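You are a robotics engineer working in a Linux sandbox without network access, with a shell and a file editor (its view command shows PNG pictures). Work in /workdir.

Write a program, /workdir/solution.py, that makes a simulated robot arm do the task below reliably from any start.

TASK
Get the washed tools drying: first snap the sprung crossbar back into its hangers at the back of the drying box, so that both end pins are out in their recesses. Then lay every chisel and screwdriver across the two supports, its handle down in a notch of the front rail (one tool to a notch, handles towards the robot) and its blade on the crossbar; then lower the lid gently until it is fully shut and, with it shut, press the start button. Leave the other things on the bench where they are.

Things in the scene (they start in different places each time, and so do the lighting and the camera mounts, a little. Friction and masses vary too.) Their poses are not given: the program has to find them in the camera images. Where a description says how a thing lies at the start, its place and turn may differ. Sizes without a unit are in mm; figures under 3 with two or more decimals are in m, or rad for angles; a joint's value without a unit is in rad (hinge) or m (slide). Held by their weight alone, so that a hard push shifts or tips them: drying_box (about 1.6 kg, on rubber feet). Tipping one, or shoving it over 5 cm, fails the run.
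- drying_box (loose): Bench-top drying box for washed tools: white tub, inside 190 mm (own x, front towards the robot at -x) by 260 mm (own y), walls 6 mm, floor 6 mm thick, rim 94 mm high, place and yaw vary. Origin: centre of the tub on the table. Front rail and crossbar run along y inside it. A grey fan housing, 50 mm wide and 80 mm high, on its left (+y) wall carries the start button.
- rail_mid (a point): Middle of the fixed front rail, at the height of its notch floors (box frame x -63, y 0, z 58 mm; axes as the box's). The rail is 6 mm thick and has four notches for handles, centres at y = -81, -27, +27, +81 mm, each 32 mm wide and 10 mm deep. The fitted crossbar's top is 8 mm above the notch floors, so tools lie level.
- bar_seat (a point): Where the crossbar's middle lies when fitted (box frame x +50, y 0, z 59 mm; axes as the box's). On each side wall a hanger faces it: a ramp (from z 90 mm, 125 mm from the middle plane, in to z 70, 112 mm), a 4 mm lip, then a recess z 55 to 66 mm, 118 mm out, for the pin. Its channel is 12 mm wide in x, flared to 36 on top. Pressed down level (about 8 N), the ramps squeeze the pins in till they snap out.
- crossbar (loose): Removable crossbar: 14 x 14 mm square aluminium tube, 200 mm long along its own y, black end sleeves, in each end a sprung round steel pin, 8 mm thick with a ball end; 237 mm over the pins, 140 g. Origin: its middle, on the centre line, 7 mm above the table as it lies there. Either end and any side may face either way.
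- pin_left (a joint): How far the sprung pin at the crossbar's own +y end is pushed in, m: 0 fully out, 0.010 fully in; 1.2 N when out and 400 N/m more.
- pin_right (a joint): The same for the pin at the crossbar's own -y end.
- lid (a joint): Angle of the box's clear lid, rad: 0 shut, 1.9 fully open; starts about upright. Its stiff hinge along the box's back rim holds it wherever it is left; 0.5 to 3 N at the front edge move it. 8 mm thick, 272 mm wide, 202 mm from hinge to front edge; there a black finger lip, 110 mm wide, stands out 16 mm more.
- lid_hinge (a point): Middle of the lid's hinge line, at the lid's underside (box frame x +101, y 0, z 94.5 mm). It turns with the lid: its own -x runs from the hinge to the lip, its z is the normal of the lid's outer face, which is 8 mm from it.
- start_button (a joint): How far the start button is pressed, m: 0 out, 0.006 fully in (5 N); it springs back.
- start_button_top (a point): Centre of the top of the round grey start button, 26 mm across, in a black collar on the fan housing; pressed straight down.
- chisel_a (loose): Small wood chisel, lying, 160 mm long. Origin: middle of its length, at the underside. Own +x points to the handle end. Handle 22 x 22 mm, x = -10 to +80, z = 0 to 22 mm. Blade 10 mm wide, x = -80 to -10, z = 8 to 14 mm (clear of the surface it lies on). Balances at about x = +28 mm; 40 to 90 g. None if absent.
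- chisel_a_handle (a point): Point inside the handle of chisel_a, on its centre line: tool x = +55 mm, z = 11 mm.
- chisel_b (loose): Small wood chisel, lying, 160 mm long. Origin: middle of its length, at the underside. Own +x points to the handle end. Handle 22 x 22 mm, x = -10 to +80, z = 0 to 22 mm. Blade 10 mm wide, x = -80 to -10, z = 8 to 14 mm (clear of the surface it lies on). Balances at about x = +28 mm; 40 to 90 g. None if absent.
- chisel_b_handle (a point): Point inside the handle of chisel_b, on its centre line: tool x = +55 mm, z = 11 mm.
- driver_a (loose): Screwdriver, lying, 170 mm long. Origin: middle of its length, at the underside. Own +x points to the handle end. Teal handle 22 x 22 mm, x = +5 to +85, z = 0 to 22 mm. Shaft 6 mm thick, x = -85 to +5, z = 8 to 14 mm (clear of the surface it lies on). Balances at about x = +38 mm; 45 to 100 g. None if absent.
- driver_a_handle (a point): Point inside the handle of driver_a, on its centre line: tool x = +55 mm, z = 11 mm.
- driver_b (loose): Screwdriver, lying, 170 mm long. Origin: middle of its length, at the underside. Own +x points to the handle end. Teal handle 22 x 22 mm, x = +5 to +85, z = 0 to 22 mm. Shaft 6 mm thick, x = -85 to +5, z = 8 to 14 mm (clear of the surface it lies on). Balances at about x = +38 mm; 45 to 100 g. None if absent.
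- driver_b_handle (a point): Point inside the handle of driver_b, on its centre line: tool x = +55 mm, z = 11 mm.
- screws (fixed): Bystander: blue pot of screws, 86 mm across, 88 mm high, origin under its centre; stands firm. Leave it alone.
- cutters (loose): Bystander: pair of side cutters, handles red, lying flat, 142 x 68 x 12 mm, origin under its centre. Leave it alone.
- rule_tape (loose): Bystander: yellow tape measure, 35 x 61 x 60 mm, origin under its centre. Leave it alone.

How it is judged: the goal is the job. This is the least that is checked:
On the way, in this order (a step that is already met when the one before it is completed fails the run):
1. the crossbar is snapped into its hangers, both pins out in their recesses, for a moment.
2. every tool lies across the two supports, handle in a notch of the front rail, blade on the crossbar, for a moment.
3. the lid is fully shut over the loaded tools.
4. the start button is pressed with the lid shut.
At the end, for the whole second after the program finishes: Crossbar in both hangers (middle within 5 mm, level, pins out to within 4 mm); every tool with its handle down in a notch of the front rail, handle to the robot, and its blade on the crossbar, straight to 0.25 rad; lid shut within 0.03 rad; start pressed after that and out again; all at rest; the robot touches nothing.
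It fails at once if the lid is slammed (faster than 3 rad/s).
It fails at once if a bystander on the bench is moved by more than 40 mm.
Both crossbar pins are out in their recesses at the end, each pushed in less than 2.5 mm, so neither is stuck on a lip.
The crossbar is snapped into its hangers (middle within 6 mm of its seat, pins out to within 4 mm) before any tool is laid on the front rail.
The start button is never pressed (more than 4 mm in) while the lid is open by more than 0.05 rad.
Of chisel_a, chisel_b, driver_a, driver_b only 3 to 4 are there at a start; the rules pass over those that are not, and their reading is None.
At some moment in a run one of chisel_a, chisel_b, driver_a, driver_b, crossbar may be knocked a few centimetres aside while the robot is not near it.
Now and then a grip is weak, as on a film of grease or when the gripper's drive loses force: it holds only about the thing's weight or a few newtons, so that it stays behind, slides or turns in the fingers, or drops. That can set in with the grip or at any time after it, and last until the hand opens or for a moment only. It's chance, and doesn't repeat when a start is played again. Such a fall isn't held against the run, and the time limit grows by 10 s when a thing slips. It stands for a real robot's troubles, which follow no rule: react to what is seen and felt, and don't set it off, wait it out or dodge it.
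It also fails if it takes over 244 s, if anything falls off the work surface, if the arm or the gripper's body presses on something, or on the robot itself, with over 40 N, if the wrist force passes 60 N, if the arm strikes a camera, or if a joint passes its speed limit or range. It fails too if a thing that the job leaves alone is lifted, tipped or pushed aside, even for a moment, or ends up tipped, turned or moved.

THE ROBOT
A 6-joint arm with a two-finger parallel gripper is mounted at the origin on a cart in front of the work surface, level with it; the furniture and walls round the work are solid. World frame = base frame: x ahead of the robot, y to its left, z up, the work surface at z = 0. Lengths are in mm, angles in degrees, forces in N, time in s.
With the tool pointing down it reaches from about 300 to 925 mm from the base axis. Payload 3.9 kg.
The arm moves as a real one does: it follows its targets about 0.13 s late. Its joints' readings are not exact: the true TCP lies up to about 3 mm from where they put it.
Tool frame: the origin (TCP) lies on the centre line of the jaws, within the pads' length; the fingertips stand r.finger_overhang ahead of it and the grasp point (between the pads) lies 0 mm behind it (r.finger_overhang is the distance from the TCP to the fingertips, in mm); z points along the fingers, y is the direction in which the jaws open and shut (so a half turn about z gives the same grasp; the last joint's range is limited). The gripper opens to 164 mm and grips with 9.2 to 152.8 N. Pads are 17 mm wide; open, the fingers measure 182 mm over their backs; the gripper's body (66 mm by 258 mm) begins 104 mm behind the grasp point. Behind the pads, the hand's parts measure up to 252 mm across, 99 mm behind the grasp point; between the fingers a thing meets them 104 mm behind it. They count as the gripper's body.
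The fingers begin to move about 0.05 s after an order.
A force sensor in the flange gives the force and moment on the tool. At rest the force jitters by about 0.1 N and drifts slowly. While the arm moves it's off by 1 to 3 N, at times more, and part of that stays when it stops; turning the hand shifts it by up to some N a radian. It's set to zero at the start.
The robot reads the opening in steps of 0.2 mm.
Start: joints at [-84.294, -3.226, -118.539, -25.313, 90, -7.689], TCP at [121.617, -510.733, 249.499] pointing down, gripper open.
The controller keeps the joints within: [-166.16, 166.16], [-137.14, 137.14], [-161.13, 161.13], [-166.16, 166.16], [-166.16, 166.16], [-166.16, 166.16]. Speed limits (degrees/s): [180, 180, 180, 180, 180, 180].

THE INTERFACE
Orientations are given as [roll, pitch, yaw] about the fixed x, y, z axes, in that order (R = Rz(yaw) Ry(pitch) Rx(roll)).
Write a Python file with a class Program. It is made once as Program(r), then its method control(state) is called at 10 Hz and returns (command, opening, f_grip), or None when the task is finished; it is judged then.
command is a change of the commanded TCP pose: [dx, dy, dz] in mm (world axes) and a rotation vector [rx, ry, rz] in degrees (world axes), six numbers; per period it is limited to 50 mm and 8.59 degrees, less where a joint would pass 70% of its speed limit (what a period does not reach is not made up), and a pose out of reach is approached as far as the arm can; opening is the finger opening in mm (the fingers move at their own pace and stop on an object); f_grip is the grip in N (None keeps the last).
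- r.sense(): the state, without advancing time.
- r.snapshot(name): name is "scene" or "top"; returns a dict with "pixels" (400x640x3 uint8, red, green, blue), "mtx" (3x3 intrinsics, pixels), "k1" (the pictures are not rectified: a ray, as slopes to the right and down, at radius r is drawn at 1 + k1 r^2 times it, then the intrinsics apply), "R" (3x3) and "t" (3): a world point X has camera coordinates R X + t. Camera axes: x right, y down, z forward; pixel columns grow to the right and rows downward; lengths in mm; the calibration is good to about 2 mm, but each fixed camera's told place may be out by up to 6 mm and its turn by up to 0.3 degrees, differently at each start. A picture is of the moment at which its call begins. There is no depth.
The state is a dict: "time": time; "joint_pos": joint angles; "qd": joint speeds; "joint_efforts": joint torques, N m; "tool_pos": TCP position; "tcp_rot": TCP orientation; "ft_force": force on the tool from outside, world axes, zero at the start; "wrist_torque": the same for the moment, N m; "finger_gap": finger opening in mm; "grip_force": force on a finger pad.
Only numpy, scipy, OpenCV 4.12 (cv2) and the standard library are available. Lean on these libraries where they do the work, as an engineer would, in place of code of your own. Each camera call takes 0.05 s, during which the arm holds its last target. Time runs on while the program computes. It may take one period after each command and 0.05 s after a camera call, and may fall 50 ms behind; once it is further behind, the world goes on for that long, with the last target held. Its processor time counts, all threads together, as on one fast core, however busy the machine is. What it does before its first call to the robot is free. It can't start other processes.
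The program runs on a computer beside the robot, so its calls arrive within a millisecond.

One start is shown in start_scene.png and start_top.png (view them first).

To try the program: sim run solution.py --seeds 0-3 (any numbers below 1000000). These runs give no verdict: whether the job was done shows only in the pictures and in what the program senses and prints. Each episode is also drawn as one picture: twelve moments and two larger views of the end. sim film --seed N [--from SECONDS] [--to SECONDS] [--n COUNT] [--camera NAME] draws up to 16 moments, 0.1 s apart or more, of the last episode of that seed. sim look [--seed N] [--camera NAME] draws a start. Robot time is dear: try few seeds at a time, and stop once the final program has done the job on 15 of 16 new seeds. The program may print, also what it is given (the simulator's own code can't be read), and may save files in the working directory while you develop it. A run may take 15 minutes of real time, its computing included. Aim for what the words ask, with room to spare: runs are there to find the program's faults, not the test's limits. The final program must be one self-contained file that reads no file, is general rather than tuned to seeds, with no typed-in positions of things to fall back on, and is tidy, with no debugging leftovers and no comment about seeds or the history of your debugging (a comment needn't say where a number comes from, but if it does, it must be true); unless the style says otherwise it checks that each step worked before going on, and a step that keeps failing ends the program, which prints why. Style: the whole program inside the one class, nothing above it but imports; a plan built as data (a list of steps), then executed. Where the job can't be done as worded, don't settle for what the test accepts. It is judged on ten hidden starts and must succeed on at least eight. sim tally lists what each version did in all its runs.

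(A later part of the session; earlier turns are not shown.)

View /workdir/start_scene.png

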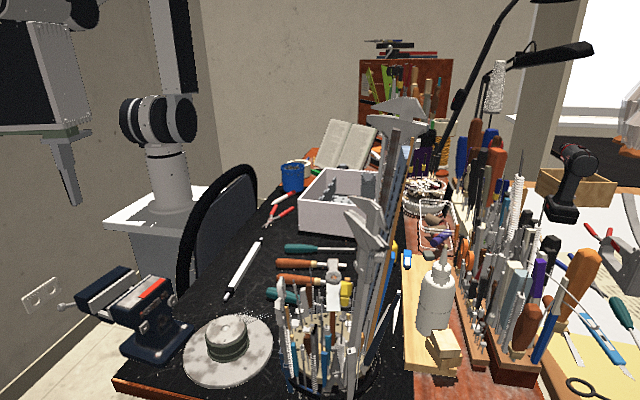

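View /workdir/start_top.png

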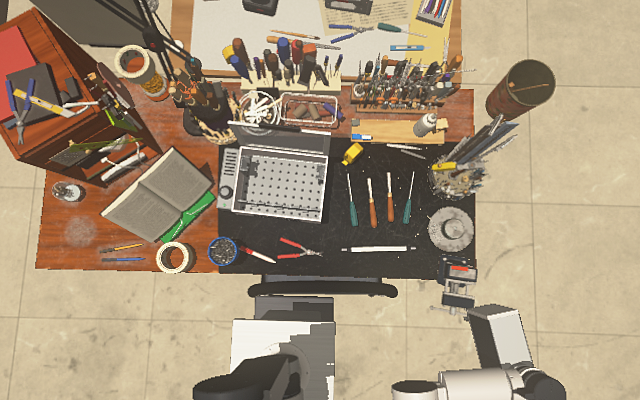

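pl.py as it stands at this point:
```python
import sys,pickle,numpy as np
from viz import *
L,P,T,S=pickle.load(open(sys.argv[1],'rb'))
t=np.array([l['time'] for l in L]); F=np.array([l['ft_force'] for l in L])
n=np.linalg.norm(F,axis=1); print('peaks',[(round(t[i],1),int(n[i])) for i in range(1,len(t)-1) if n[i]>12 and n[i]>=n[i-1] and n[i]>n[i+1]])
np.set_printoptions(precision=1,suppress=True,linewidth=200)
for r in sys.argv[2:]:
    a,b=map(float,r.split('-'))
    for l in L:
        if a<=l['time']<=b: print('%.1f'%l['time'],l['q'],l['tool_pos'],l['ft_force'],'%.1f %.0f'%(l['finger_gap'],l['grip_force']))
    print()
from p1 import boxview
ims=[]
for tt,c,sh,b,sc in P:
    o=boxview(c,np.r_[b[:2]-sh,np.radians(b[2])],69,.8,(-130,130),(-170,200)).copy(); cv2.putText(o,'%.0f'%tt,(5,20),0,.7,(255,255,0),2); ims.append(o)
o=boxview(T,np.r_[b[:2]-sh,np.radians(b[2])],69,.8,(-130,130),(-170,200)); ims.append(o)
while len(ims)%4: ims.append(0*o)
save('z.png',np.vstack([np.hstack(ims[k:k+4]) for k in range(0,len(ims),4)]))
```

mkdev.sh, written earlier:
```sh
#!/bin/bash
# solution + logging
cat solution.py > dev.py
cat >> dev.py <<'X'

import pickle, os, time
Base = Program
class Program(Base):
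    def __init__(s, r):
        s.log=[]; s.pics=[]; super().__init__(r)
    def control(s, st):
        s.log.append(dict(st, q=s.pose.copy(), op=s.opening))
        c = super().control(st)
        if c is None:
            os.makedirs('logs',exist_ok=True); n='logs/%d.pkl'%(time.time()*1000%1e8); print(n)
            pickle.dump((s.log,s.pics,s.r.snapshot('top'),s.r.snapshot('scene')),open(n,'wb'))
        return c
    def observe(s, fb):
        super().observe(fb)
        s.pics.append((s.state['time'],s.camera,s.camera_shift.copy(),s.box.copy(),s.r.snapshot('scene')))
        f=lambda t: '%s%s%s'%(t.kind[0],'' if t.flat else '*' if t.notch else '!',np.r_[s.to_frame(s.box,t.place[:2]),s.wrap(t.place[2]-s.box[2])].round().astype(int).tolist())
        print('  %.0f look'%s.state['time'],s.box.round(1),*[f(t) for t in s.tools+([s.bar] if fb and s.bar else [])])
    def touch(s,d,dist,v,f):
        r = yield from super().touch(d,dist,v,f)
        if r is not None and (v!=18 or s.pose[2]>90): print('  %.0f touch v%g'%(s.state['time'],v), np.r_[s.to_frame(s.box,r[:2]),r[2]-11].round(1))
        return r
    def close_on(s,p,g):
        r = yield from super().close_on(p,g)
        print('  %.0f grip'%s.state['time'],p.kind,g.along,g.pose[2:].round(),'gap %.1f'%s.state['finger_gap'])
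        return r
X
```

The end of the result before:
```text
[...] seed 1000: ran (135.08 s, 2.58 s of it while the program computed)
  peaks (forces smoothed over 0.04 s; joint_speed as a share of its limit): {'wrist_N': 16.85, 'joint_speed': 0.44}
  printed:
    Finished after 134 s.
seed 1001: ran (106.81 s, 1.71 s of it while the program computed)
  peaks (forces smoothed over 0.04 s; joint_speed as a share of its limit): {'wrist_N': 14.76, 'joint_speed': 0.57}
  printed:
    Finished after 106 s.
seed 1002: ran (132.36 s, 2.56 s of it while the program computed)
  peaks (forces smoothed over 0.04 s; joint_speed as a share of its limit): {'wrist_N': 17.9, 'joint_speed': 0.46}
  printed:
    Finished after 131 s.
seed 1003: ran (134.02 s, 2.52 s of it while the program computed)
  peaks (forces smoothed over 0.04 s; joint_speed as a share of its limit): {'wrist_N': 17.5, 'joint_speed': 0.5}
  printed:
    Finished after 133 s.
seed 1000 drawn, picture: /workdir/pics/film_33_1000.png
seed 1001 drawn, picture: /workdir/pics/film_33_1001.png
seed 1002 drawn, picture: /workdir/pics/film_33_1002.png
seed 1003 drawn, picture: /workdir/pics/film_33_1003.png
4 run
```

```bash
cd /workdir; sim run solution.py --seeds 1004-1009 | grep -v drawn
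```

View /workdir/pics/film_33_1002.png

```text
seed 1004: ran (105.95 s, 1.65 s of it while the program computed)
  peaks (forces smoothed over 0.04 s; joint_speed as a share of its limit): {'wrist_N': 16.7, 'joint_speed': 0.46}
  printed:
    Finished after 105 s.
seed 1005: ran (104.81 s, 1.71 s of it while the program computed)
  peaks (forces smoothed over 0.04 s; joint_speed as a share of its limit): {'wrist_N': 26.78, 'joint_speed': 0.48}
  printed:
    Finished after 104 s.
seed 1006: ran (119.21 s, 2.11 s of it while the program computed)
  peaks (forces smoothed over 0.04 s; joint_speed as a share of its limit): {'wrist_N': 18.1, 'joint_speed': 0.54}
  printed:
    47 s, load tool 1: the chisel slipped out of the fingers
    83 s, load tool 3: the driver slipped out of the fingers
    Finished after 118 s.
seed 1007: ran (147.0 s, 3.15 s of it while the program computed)
  peaks (forces smoothed over 0.04 s; joint_speed as a share of its limit): {'wrist_N': 16.29, 'joint_speed': 0.5}
  printed:
    Finished after 146 s.
seed 1008: ran (107.92 s, 1.62 s of it while the program computed)
  peaks (forces smoothed over 0.04 s; joint_speed as a share of its limit): {'wrist_N': 17.3, 'joint_speed': 0.47}
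  printed:
    Finished after 107 s.
seed 1009: ran (106.78 s, 1.68 s of it while the program computed)
  peaks (forces smoothed over 0.04 s; joint_speed as a share of its limit): {'wrist_N': 15.09, 'joint_speed': 0.48}
  printed:
    Finished after 105 s.
6 run
```

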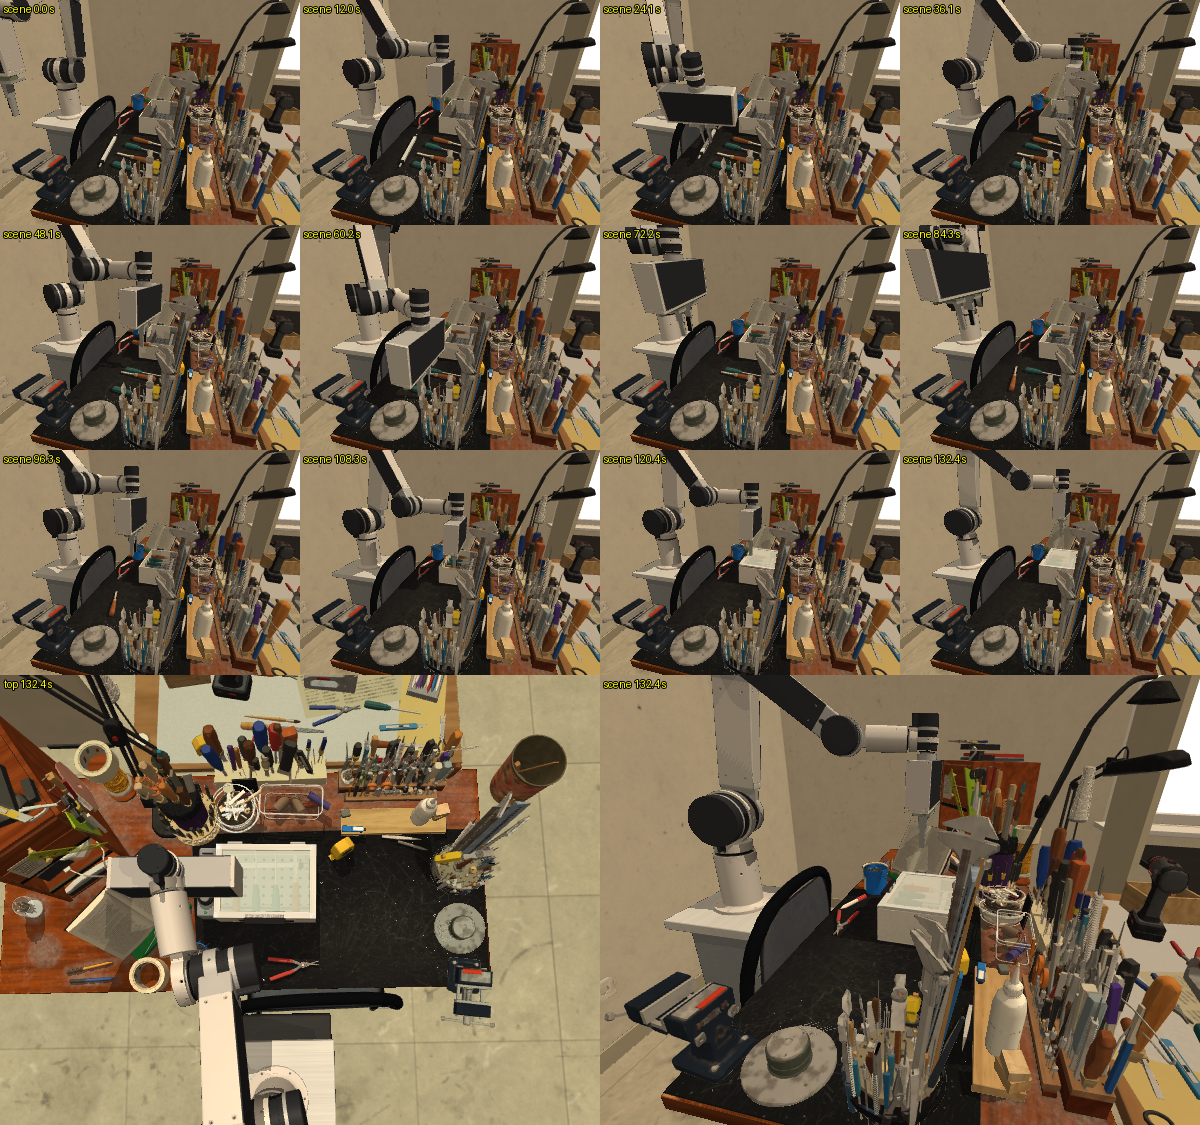

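```bash
cd /workdir; sim run solution.py --seeds 1010-1015 | grep -v drawn; sim tally; sim film --seed 1006 --from 95 --to 97 --n 1 --camera top
```

```text
seed 1010: ran (112.72 s, 1.72 s of it while the program computed)
  peaks (forces smoothed over 0.04 s; joint_speed as a share of its limit): {'wrist_N': 19.88, 'joint_speed': 0.48}
  printed:
    Finished after 111 s.
seed 1011: ran (124.14 s, 2.09 s of it while the program computed)
  peaks (forces smoothed over 0.04 s; joint_speed as a share of its limit): {'wrist_N': 20.9, 'joint_speed': 0.57}
  printed:
    Finished after 123 s.
seed 1012: ran (129.37 s, 2.02 s of it while the program computed)
  peaks (forces smoothed over 0.04 s; joint_speed as a share of its limit): {'wrist_N': 17.69, 'joint_speed': 0.49}
  printed:
    Finished after 128 s.
seed 1013: ran (104.2 s, 1.7 s of it while the program computed)
  peaks (forces smoothed over 0.04 s; joint_speed as a share of its limit): {'wrist_N': 18.47, 'joint_speed': 0.53}
  printed:
    Finished after 103 s.
seed 1014: ran (143.33 s, 3.18 s of it while the program computed)
  peaks (forces smoothed over 0.04 s; joint_speed as a share of its limit): {'wrist_N': 23.58, 'joint_speed': 0.48}
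  printed:
    77 s, load tool 3: bumped into something at [ 460. -302.   24.]
    while recovering: bumped into something at [ 461. -304.   24.]
    Finished after 142 s.
seed 1015: stopped at 244.01 s: out of time (244.01 s, 11.14 s of it while the program computed)
  peaks (forces smoothed over 0.04 s; joint_speed as a share of its limit): {'wrist_N': 14.21, 'joint_speed': 0.54}
  printed:
    42 s, fit the crossbar: the crossbar was not felt at the height of its seat
    84 s, fit the crossbar: bumped into something at [563.  17.  24.]
    while recovering: bumped into something at [563.  17.  25.]
    137 s, fit the crossbar: the crossbar was not felt at the height of its seat
    214 s, fit the crossbar: the crossbar was not felt at the height of its seat
6 run
versions 1-2: 13 runs
version 3, ex2.py: 1 runs, on seeds 3; peak wrist force 10 N, highest fall 0 mm, largest shift of a thing to be left alone 0 mm
version 4, ex2.py: 1 runs, on seeds 3; peak wrist force 30 N, highest fall 0 mm, largest shift of a thing to be left alone 0 mm
version 5, dev.py: 1 runs, on seeds 1; peak wrist force 40 N, highest fall 1 mm, largest shift of a thing to be left alone 0 mm
version 6, dev.py: 4 runs, on seeds 20-23; peak wrist force 16 N, highest fall 2 mm, largest shift of a thing to be left alone 0 mm
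version 7, inj.py: 2 runs, on seeds 24-25; peak wrist force 12 N, highest fall 26 mm, largest shift of a thing to be left alone 0 mm
version 8, inj.py: 2 runs, on seeds 24-25; peak wrist force 42 N, highest fall 42 mm, largest shift of a thing to be left alone 0 mm
version 9, inj.py: 1 runs, on seeds 24; peak wrist force 12 N, highest fall 19 mm, largest shift of a thing to be left alone 0 mm
version 10, inj.py: 1 runs, on seeds 26; peak wrist force 20 N, highest fall 28 mm, largest shift of a thing to be left alone 0 mm
version 11, inj.py: 1 runs, on seeds 24; peak wrist force 18 N, highest fall 37 mm, largest shift of a thing to be left alone 0 mm
version 12, inj.py: 1 runs, on seeds 26; peak wrist force 15 N, highest fall 45 mm, largest shift of a thing to be left alone 0 mm
version 13, inj.py: 1 runs, on seeds 21; peak wrist force 27 N, highest fall 44 mm, largest shift of a thing to be left alone 0 mm
version 14, solution.py as it stands: 16 runs, on seeds 1000-1015; peak wrist force 27 N, highest fall 19 mm, largest shift of a thing to be left alone 0 mm
picture: /workdir/pics/part_1_1006.png
```

```bash
cd /workdir; sim film --seed 1015 --from 20 --to 46 --n 16 --camera scene; sim film --seed 1015 --from 20 --to 46 --n 12 --camera top;  sim film --seed 1014 --from 70 --to 82 --n 12 --camera top; sim look --seed 1015 --camera top; ls -t pics | head -5
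```

```text
picture: /workdir/pics/part_2_1015.png
picture: /workdir/pics/part_3_1015.png
picture: /workdir/pics/part_4_1014.png
picture: /workdir/pics/look_64.png
look_64.png
part_4_1014.png
part_3_1015.png
part_2_1015.png
part_1_1006.png
```

View /workdir/pics/part_3_1015.png

View /workdir/pics/part_2_1015.png

View /workdir/pics/part_4_1014.png

View /workdir/pics/look_64.png

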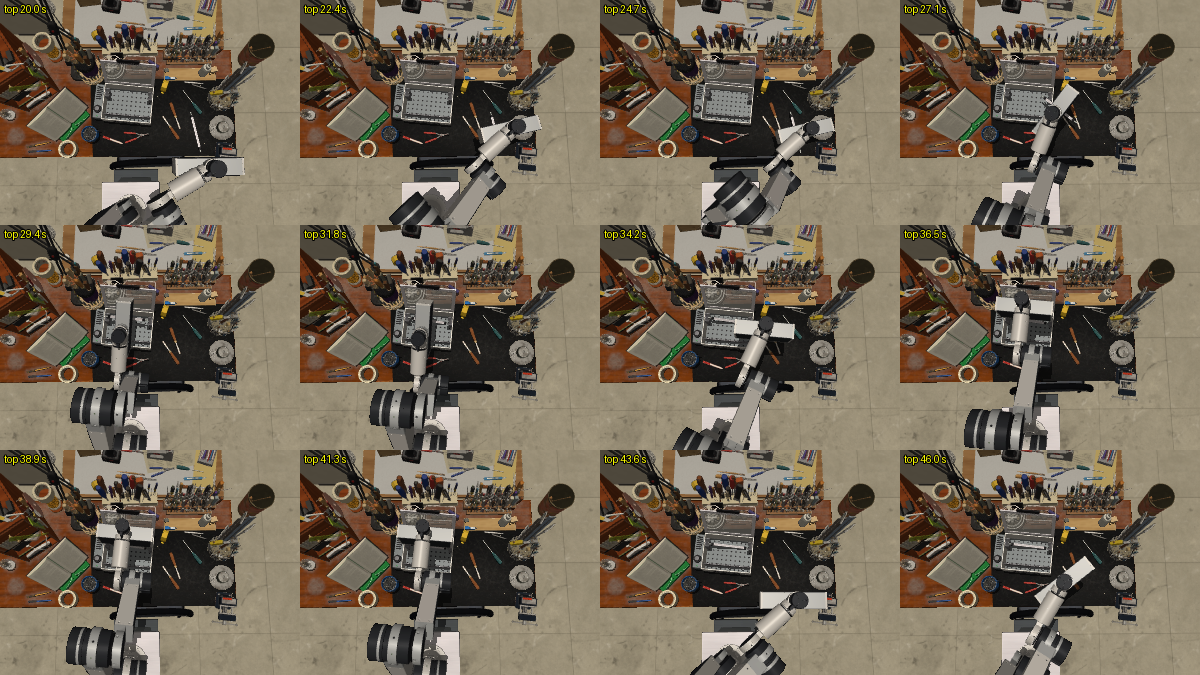

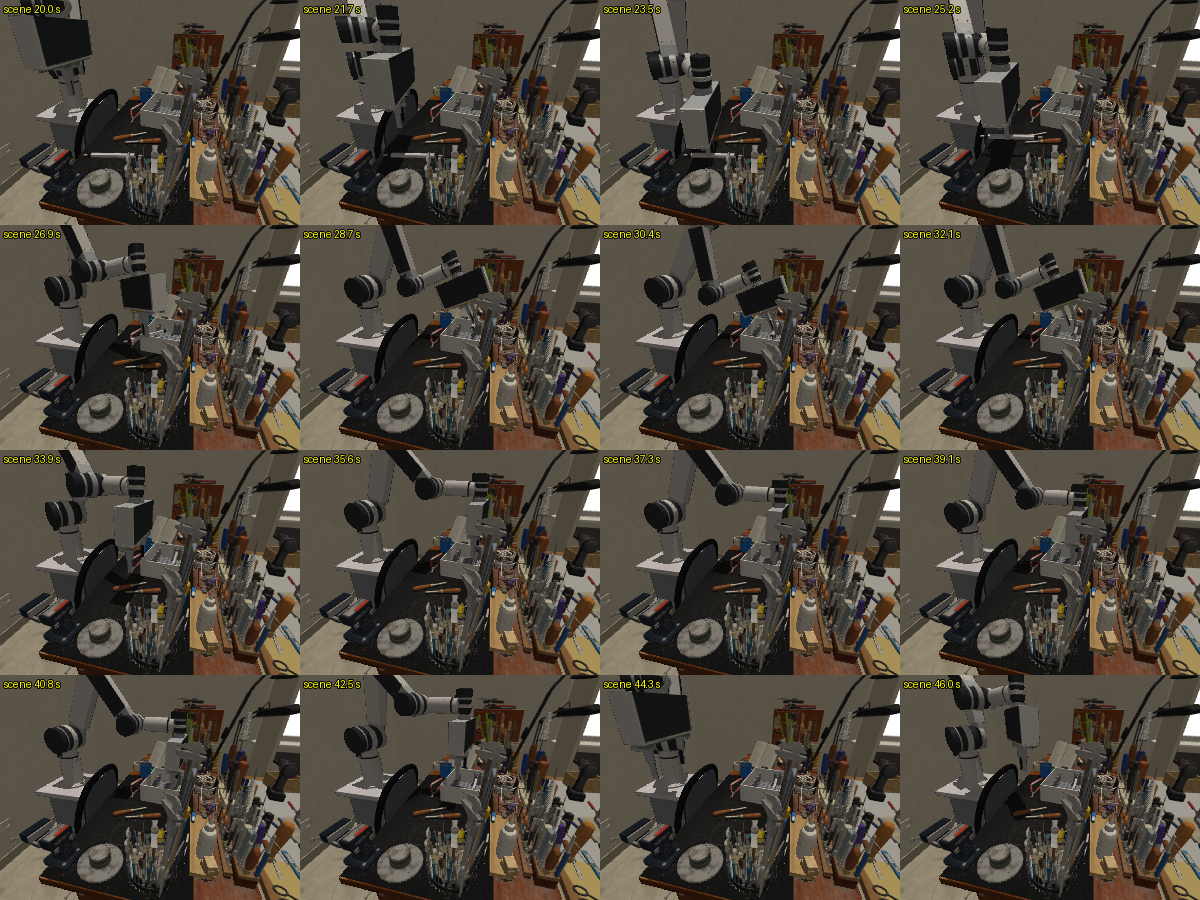

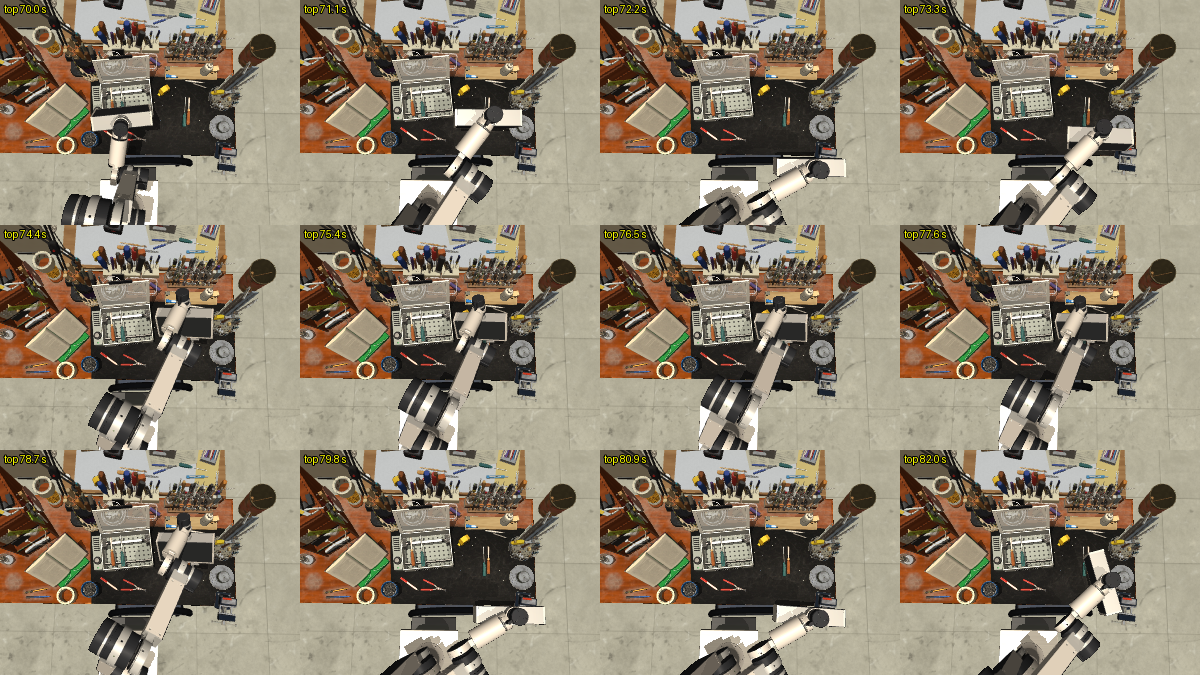

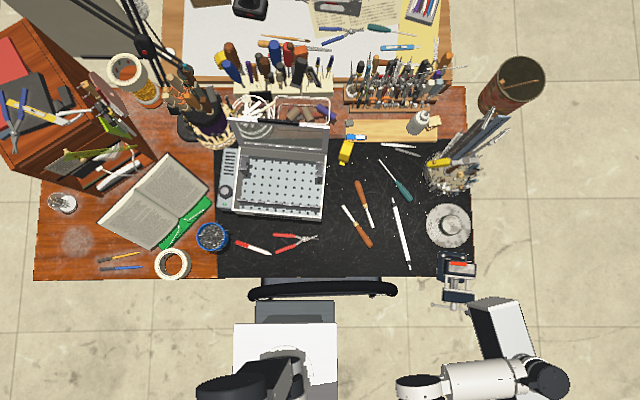

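```bash
cd /workdir; ./mkdev.sh; cat dev.py - > inj.py <<'E'

Logged = Program
class Program(Logged):
    def make_plan(s):
        p=super().make_plan(); return p[:3]+[p[3]._replace(tries=1)]
    def recover(s):
        yield from s.look(True)
E
sim run inj.py --seeds 1015 | tee o.txt; f=$(grep -o 'logs/.*pkl' o.txt); python3 pl.py $f 30-32 37-42.5 | cut -c1-110
```

View /workdir/z.png

```text
seed 1015: ran (46.25 s, 1.4 s of it while the program computed)
  peaks (forces smoothed over 0.04 s; joint_speed as a share of its limit): {'wrist_N': 14.22, 'joint_speed': 0.27}
  printed:
      7 touch v10 [ -69.4 -126.7   82.6]
      10 touch v10 [-90.1 -84.4  82.7]
      13 touch v4 [-97.8 -81.4  95.9]
      20 look [581.9  12.6  -5.8] d[43, -363, 41] c[-116, -252, 38] c[-46, -270, -157] b[-128, -395, 18]
      24 grip bar 0 [14. 12.  0.  0.] gap 13.5
    42 s, fit the crossbar: the crossbar was not felt at the height of its seat
      44 look [582.   12.5  -5.8] d[42, -362, 41] c[-117, -252, 38] c[-46, -270, -157] b![31, 0, 90]
    Stopping: could not fit the crossbar in 1 tries.
    logs/27329535.pkl
seed 1015 drawn, picture: /workdir/pics/film_46_1015.png
1 run
peaks [(np.float64(13.0), 14)]
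30.1 [628.5   7.8  98.5  84.2 -25.    0. ] [628.6   7.4 102.9] [-6.3  1.3 -1.8] 13.5 50
30.2 [628.5   7.8  96.8  84.2 -25.    0. ] [628.6   7.5 101.4] [-6.6  1.3 -1.1] 13.5 50
30.3 [628.5   7.8  95.1  84.2 -25.    0. ] [628.7   7.5  99.8] [-6.8  0.8 -0.1] 13.5 50
30.4 [628.5   7.8  93.4  84.2 -25.    0. ] [628.7   7.5  98.2] [-6.1  1.5  0.5] 13.5 50
30.5 [628.5   7.8  91.7  84.2 -25.    0. ] [628.7   7.6  96.5] [-6.3  1.4  1.5] 13.5 50
30.6 [628.5   7.8  90.   84.2 -25.    0. ] [628.6   7.6  94.7] [-6.1  1.4  1.4] 13.5 50
30.7 [628.5   7.8  88.3  84.2 -25.    0. ] [628.5   7.6  92.9] [-5.9  1.5  1.1] 13.5 50
30.8 [628.5   7.8  88.3  84.2 -25.    0. ] [628.4   7.6  91.3] [-6.2  1.   1.1] 13.5 50
30.9 [628.5   7.8  88.3  84.2 -25.    0. ] [628.4   7.6  90.7] [-6.2  1.5  1.8] 13.5 50
31.0 [628.5   7.8  88.3  84.2 -25.    0. ] [628.3   7.5  90.5] [-6.7  1.3 -0.7] 16.7 0
31.1 [628.5   7.8  88.3  84.2 -25.    0. ] [628.3   7.5  90.4] [-6.9  1.2 -1.2] 27.1 0
31.2 [628.5   7.8  88.3  84.2 -25.    0. ] [628.3   7.4  90.4] [-6.9  1.6 -1.1] 29.1 0
31.3 [628.5   7.8  88.3  84.2 -25.    0. ] [628.3   7.5  90.5] [-6.9  1.3 -1.2] 29.5 0
31.4 [626.4   8.   92.8  84.2 -25.    0. ] [628.3   7.5  91. ] [-6.3  1.1 -2.4] 29.5 0
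31.5 [622.2   8.4 101.9  84.2 -25.    0. ] [626.6   7.6  94.8] [-5.6  1.5 -2.9] 29.5 0
31.6 [618.    8.9 111.   84.2 -25.    0. ] [623.2   7.9 102.6] [-6.3  1.2 -1.8] 29.5 0
31.7 [615.9   9.1 115.5  84.2 -25.    0. ] [619.6   8.3 111.1] [-7.   1.5 -0.8] 29.5 0
31.8 [615.9   9.1 118.3  84.2 -25.    0. ] [617.2   8.6 116.7] [-6.6  1.4 -0.7] 29.5 0
31.9 [615.9   9.1 123.9  84.2 -25.    0. ] [616.2   8.6 120.4] [-6.3  1.5 -2.2] 29.5 0
32.0 [615.9   9.1 129.6  84.2 -25.    0. ] [615.7   8.6 125. ] [-6.5  1.7 -1.5] 29.5 0

37.1 [631.6   7.5  99.   -5.8   0.    0. ] [631.7   7.  103.3] [-2.5  3.4  0. ] 149.9 0
37.2 [631.6   7.5  97.5  -5.8   0.    0. ] [631.7   7.  101.7] [-2.3  3.2  0.2] 149.9 0
37.3 [631.6   7.5  96.   -5.8   0.    0. ] [631.7   7.1 100.3] [-2.4  3.2  0.2] 149.9 0
37.4 [631.6   7.5  94.5  -5.8   0.    0. ] [631.7   7.1  98.7] [-2.   3.4 -0.1] 149.9 0
37.5 [631.6   7.5  93.   -5.8   0.    0. ] [631.7   7.1  97.2] [-2.   2.9  0.1] 149.9 0
37.6 [631.6   7.5  91.5  -5.8   0.    0. ] [631.7   7.1  95.8] [-2.   3.   0.1] 149.9 0
37.7 [631.6   7.5  90.   -5.8   0.    0. ] [631.7   7.1  94.3] [-1.9  2.9  0.7] 149.9 0
37.8 [631.6   7.5  88.5  -5.8   0.    0. ] [631.7   7.   92.8] [-1.8  3.1  0.5] 149.9 0
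37.9 [631.6   7.5  87.   -5.8   0.    0. ] [631.7   7.1  91.2] [-2.5  2.9  0.6] 149.9 0
38.0 [631.6   7.5  85.5  -5.8   0.    0. ] [631.7   7.1  89.8] [-2.4  2.9  0.9] 149.9 0
38.1 [631.6   7.5  84.   -5.8   0.    0. ] [631.8   7.1  88.4] [-1.8  2.6  1.4] 149.9 0
38.2 [631.6   7.5  84.   -5.8   0.    0. ] [631.9   7.1  87.1] [-2.1  2.7  1.2] 149.9 1
38.3 [631.6   7.5  84.   -5.8   0.    0. ] [631.9   7.1  86.8] [-2.3  2.4  1.7] 149.9 1
38.4 [631.6   7.5  84.   -5.8   0.    0. ] [631.8   7.1  86.6] [-2.2  2.1  2.2] 149.9 1
38.5 [631.6   7.5  84.   -5.8   0.    0. ] [631.8   7.1  86.6] [-2.   2.4  2.1] 149.9 1
38.6 [631.6   7.5  84.   -5.8   0.    0. ] [631.8   7.1  86.6] [-2.3  2.3  2.1] 149.9 1
38.7 [631.6   7.5  83.5  -5.8   0.    0. ] [631.8   7.1  86.5] [-2.4  2.2  2.4] 149.9 1
38.8 [631.6   7.5  83.   -5.8   0.    0. ] [631.8   7.1  86.1] [-2.3  2.5  2.4] 149.9 1
38.9 [631.6   7.5  82.5  -5.8   0.    0. ] [631.8   7.1  85.6] [-2.1  2.2  2.5] 149.9 1
39.0 [631.6   7.5  82.   -5.8   0.    0. ] [631.7   7.1  85. ] [-2.4  2.4  1.9] 149.9 1
39.1 [631.6   7.5  81.5  -5.8   0.    0. ] [631.6   7.1  84.5] [-2.3  2.7  1.6] 149.9 1
39.2 [631.6   7.5  81.   -5.8   0.    0. ] [631.5   7.1  83.9] [-2.5  2.3  0.4] 149.9 0
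39.3 [631.6   7.5  80.5  -5.8   0.    0. ] [631.5   7.1  83.4] [-2.9  2.7  0.6] 149.9 0
39.4 [631.6   7.5  80.   -5.8   0.    0. ] [631.6   7.1  82.9] [-2.7  2.7  0.3] 149.9 0
39.5 [631.6   7.5  79.5  -5.8   0.    0. ] [631.6   7.1  82.5] [-2.4  3.   0.5] 149.9 0
39.6 [631.6   7.5  79.   -5.8   0.    0. ] [631.6   7.1  82. ] [-2.3  2.8  0.7] 149.9 0
39.7 [631.6   7.5  78.5  -5.8   0.    0. ] [631.7   7.1  81.5] [-2.1  2.8  0.7] 149.9 0
39.8 [631.6   7.5  78.   -5.8   0.    0. ] [631.7   7.1  81. ] [-1.8  3.5  0.5] 149.9 0
39.9 [631.6   7.5  77.5  -5.8   0.    0. ] [631.7   7.1  80.5] [-1.9  3.5  0.8] 149.9 0
40.0 [631.6   7.5  77.   -5.8   0.    0. ] [631.7   7.1  80. ] [-1.9  3.5  0.7] 149.9 0
40.1 [631.6   7.5  76.5  -5.8   0.    0. ] [631.7   7.1  79.5] [-1.8  3.5  0.5] 149.9 0
40.2 [631.6   7.5  76.   -5.8   0.    0. ] [631.6   7.1  79. ] [-1.9  3.1  0.5] 149.9 0
40.3 [631.6   7.5  75.5  -5.8   0.    0. ] [631.7   7.1  78.6] [-2.4  3.1  0.5] 149.9 0
40.4 [631.6   7.5  75.   -5.8   0.    0. ] [631.7   7.1  78. ] [-2.3  2.6  0.6] 149.9 0
40.5 [631.6   7.5  74.5  -5.8   0.    0. ] [631.7   7.1  77.5] [-2.5  3.   0.3] 149.9 0
40.6 [631.6   7.5  74.   -5.8   0.    0. ] [631.7   7.1  77. ] [-2.2  3.   0.6] 149.9 0
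40.7 [631.6   7.5  73.5  -5.8   0.    0. ] [631.7   7.1  76.6] [-1.9  3.2  0.7] 149.9 0
40.8 [631.6   7.5  73.   -5.8   0.    0. ] [631.7   7.1  76. ] [-2.   3.2  0.7] 149.9 0
40.9 [631.6   7.5  72.5  -5.8   0.    0. ] [631.7   7.1  75.5] [-2.   2.9  0.2] 149.9 0
41.0 [631.6   7.5  72.   -5.8   0.    0. ] [631.7   7.1  75.1] [-2.   3.   0.3] 149.9 0
41.1 [631.6   7.5  72.   -5.8   0.    0. ] [631.7   7.1  74.6] [-2.2  3.1  0.6] 149.9 0
41.2 [631.6   7.5  72.   -5.8   0.    0. ] [631.7   7.1  74.4] [-2.2  3.   0.8] 149.9 0
41.3 [631.6   7.5  76.1  -5.8   0.    0. ] [631.5   7.1  74.5] [-1.5  3.2  0.2] 149.9 0
41.4 [631.6   7.5  84.4  -5.8   0.    0. ] [630.4   7.2  76.9] [-3.2  2.6 -1.1] 149.9 0
41.5 [631.6   7.5  96.8  -5.8   0.    0. ] [630.7   7.2  84.6] [-2.2  3.3 -1.6] 149.9 0
41.6 [631.6   7.5 113.2  -5.8   0.    0. ] [631.2   7.1  96.6] [-2.3  2.7 -1.6] 149.9 0
41.7 [631.6   7.5 125.6  -5.8   0.    0. ] [631.6   7.1 111.4] [-2.   3.2  0.9] 149.9 0
41.8 [631.6   7.5 133.9  -5.8   0.    0. ] [631.8   7.1 124.4] [-1.5  3.6  0.1] 149.9 0
41.9 [631.6   7.5 138.   -5.8   0.    0. ] [631.8   7.1 133.6] [-2.6  2.9  0.2] 149.9 0
42.0 [626.2   2.5 139.5  -5.8   0.    0. ] [631.    6.7 138.8] [-1.7  4.4 -1.7] 149.9 0
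42.1 [615.3  -7.4 142.5  -5.6   0.    0. ] [627.1   2.6 142.3] [-0.7  3.8 -0.3] 149.9 0
42.2 [598.9 -22.3 147.   -5.3   0.    0. ] [616.8  -6.6 144.9] [-1.6  4.7 -0.6] 149.9 0
42.3 [577.  -42.2 153.   -5.    0.    0. ] [601.5 -20.7 149.1] [-1.5  4.2  0.4] 149.9 0
42.4 [555.1 -62.  159.   -4.6   0.    0. ] [581.9 -38.9 154.8] [-1.9  4.2  0.1] 149.9 0
42.5 [533.3 -81.9 165.   -4.3   0.    0. ] [560.6 -58.5 160.8] [-1.5  3.1 -0.3] 149.9 0
```

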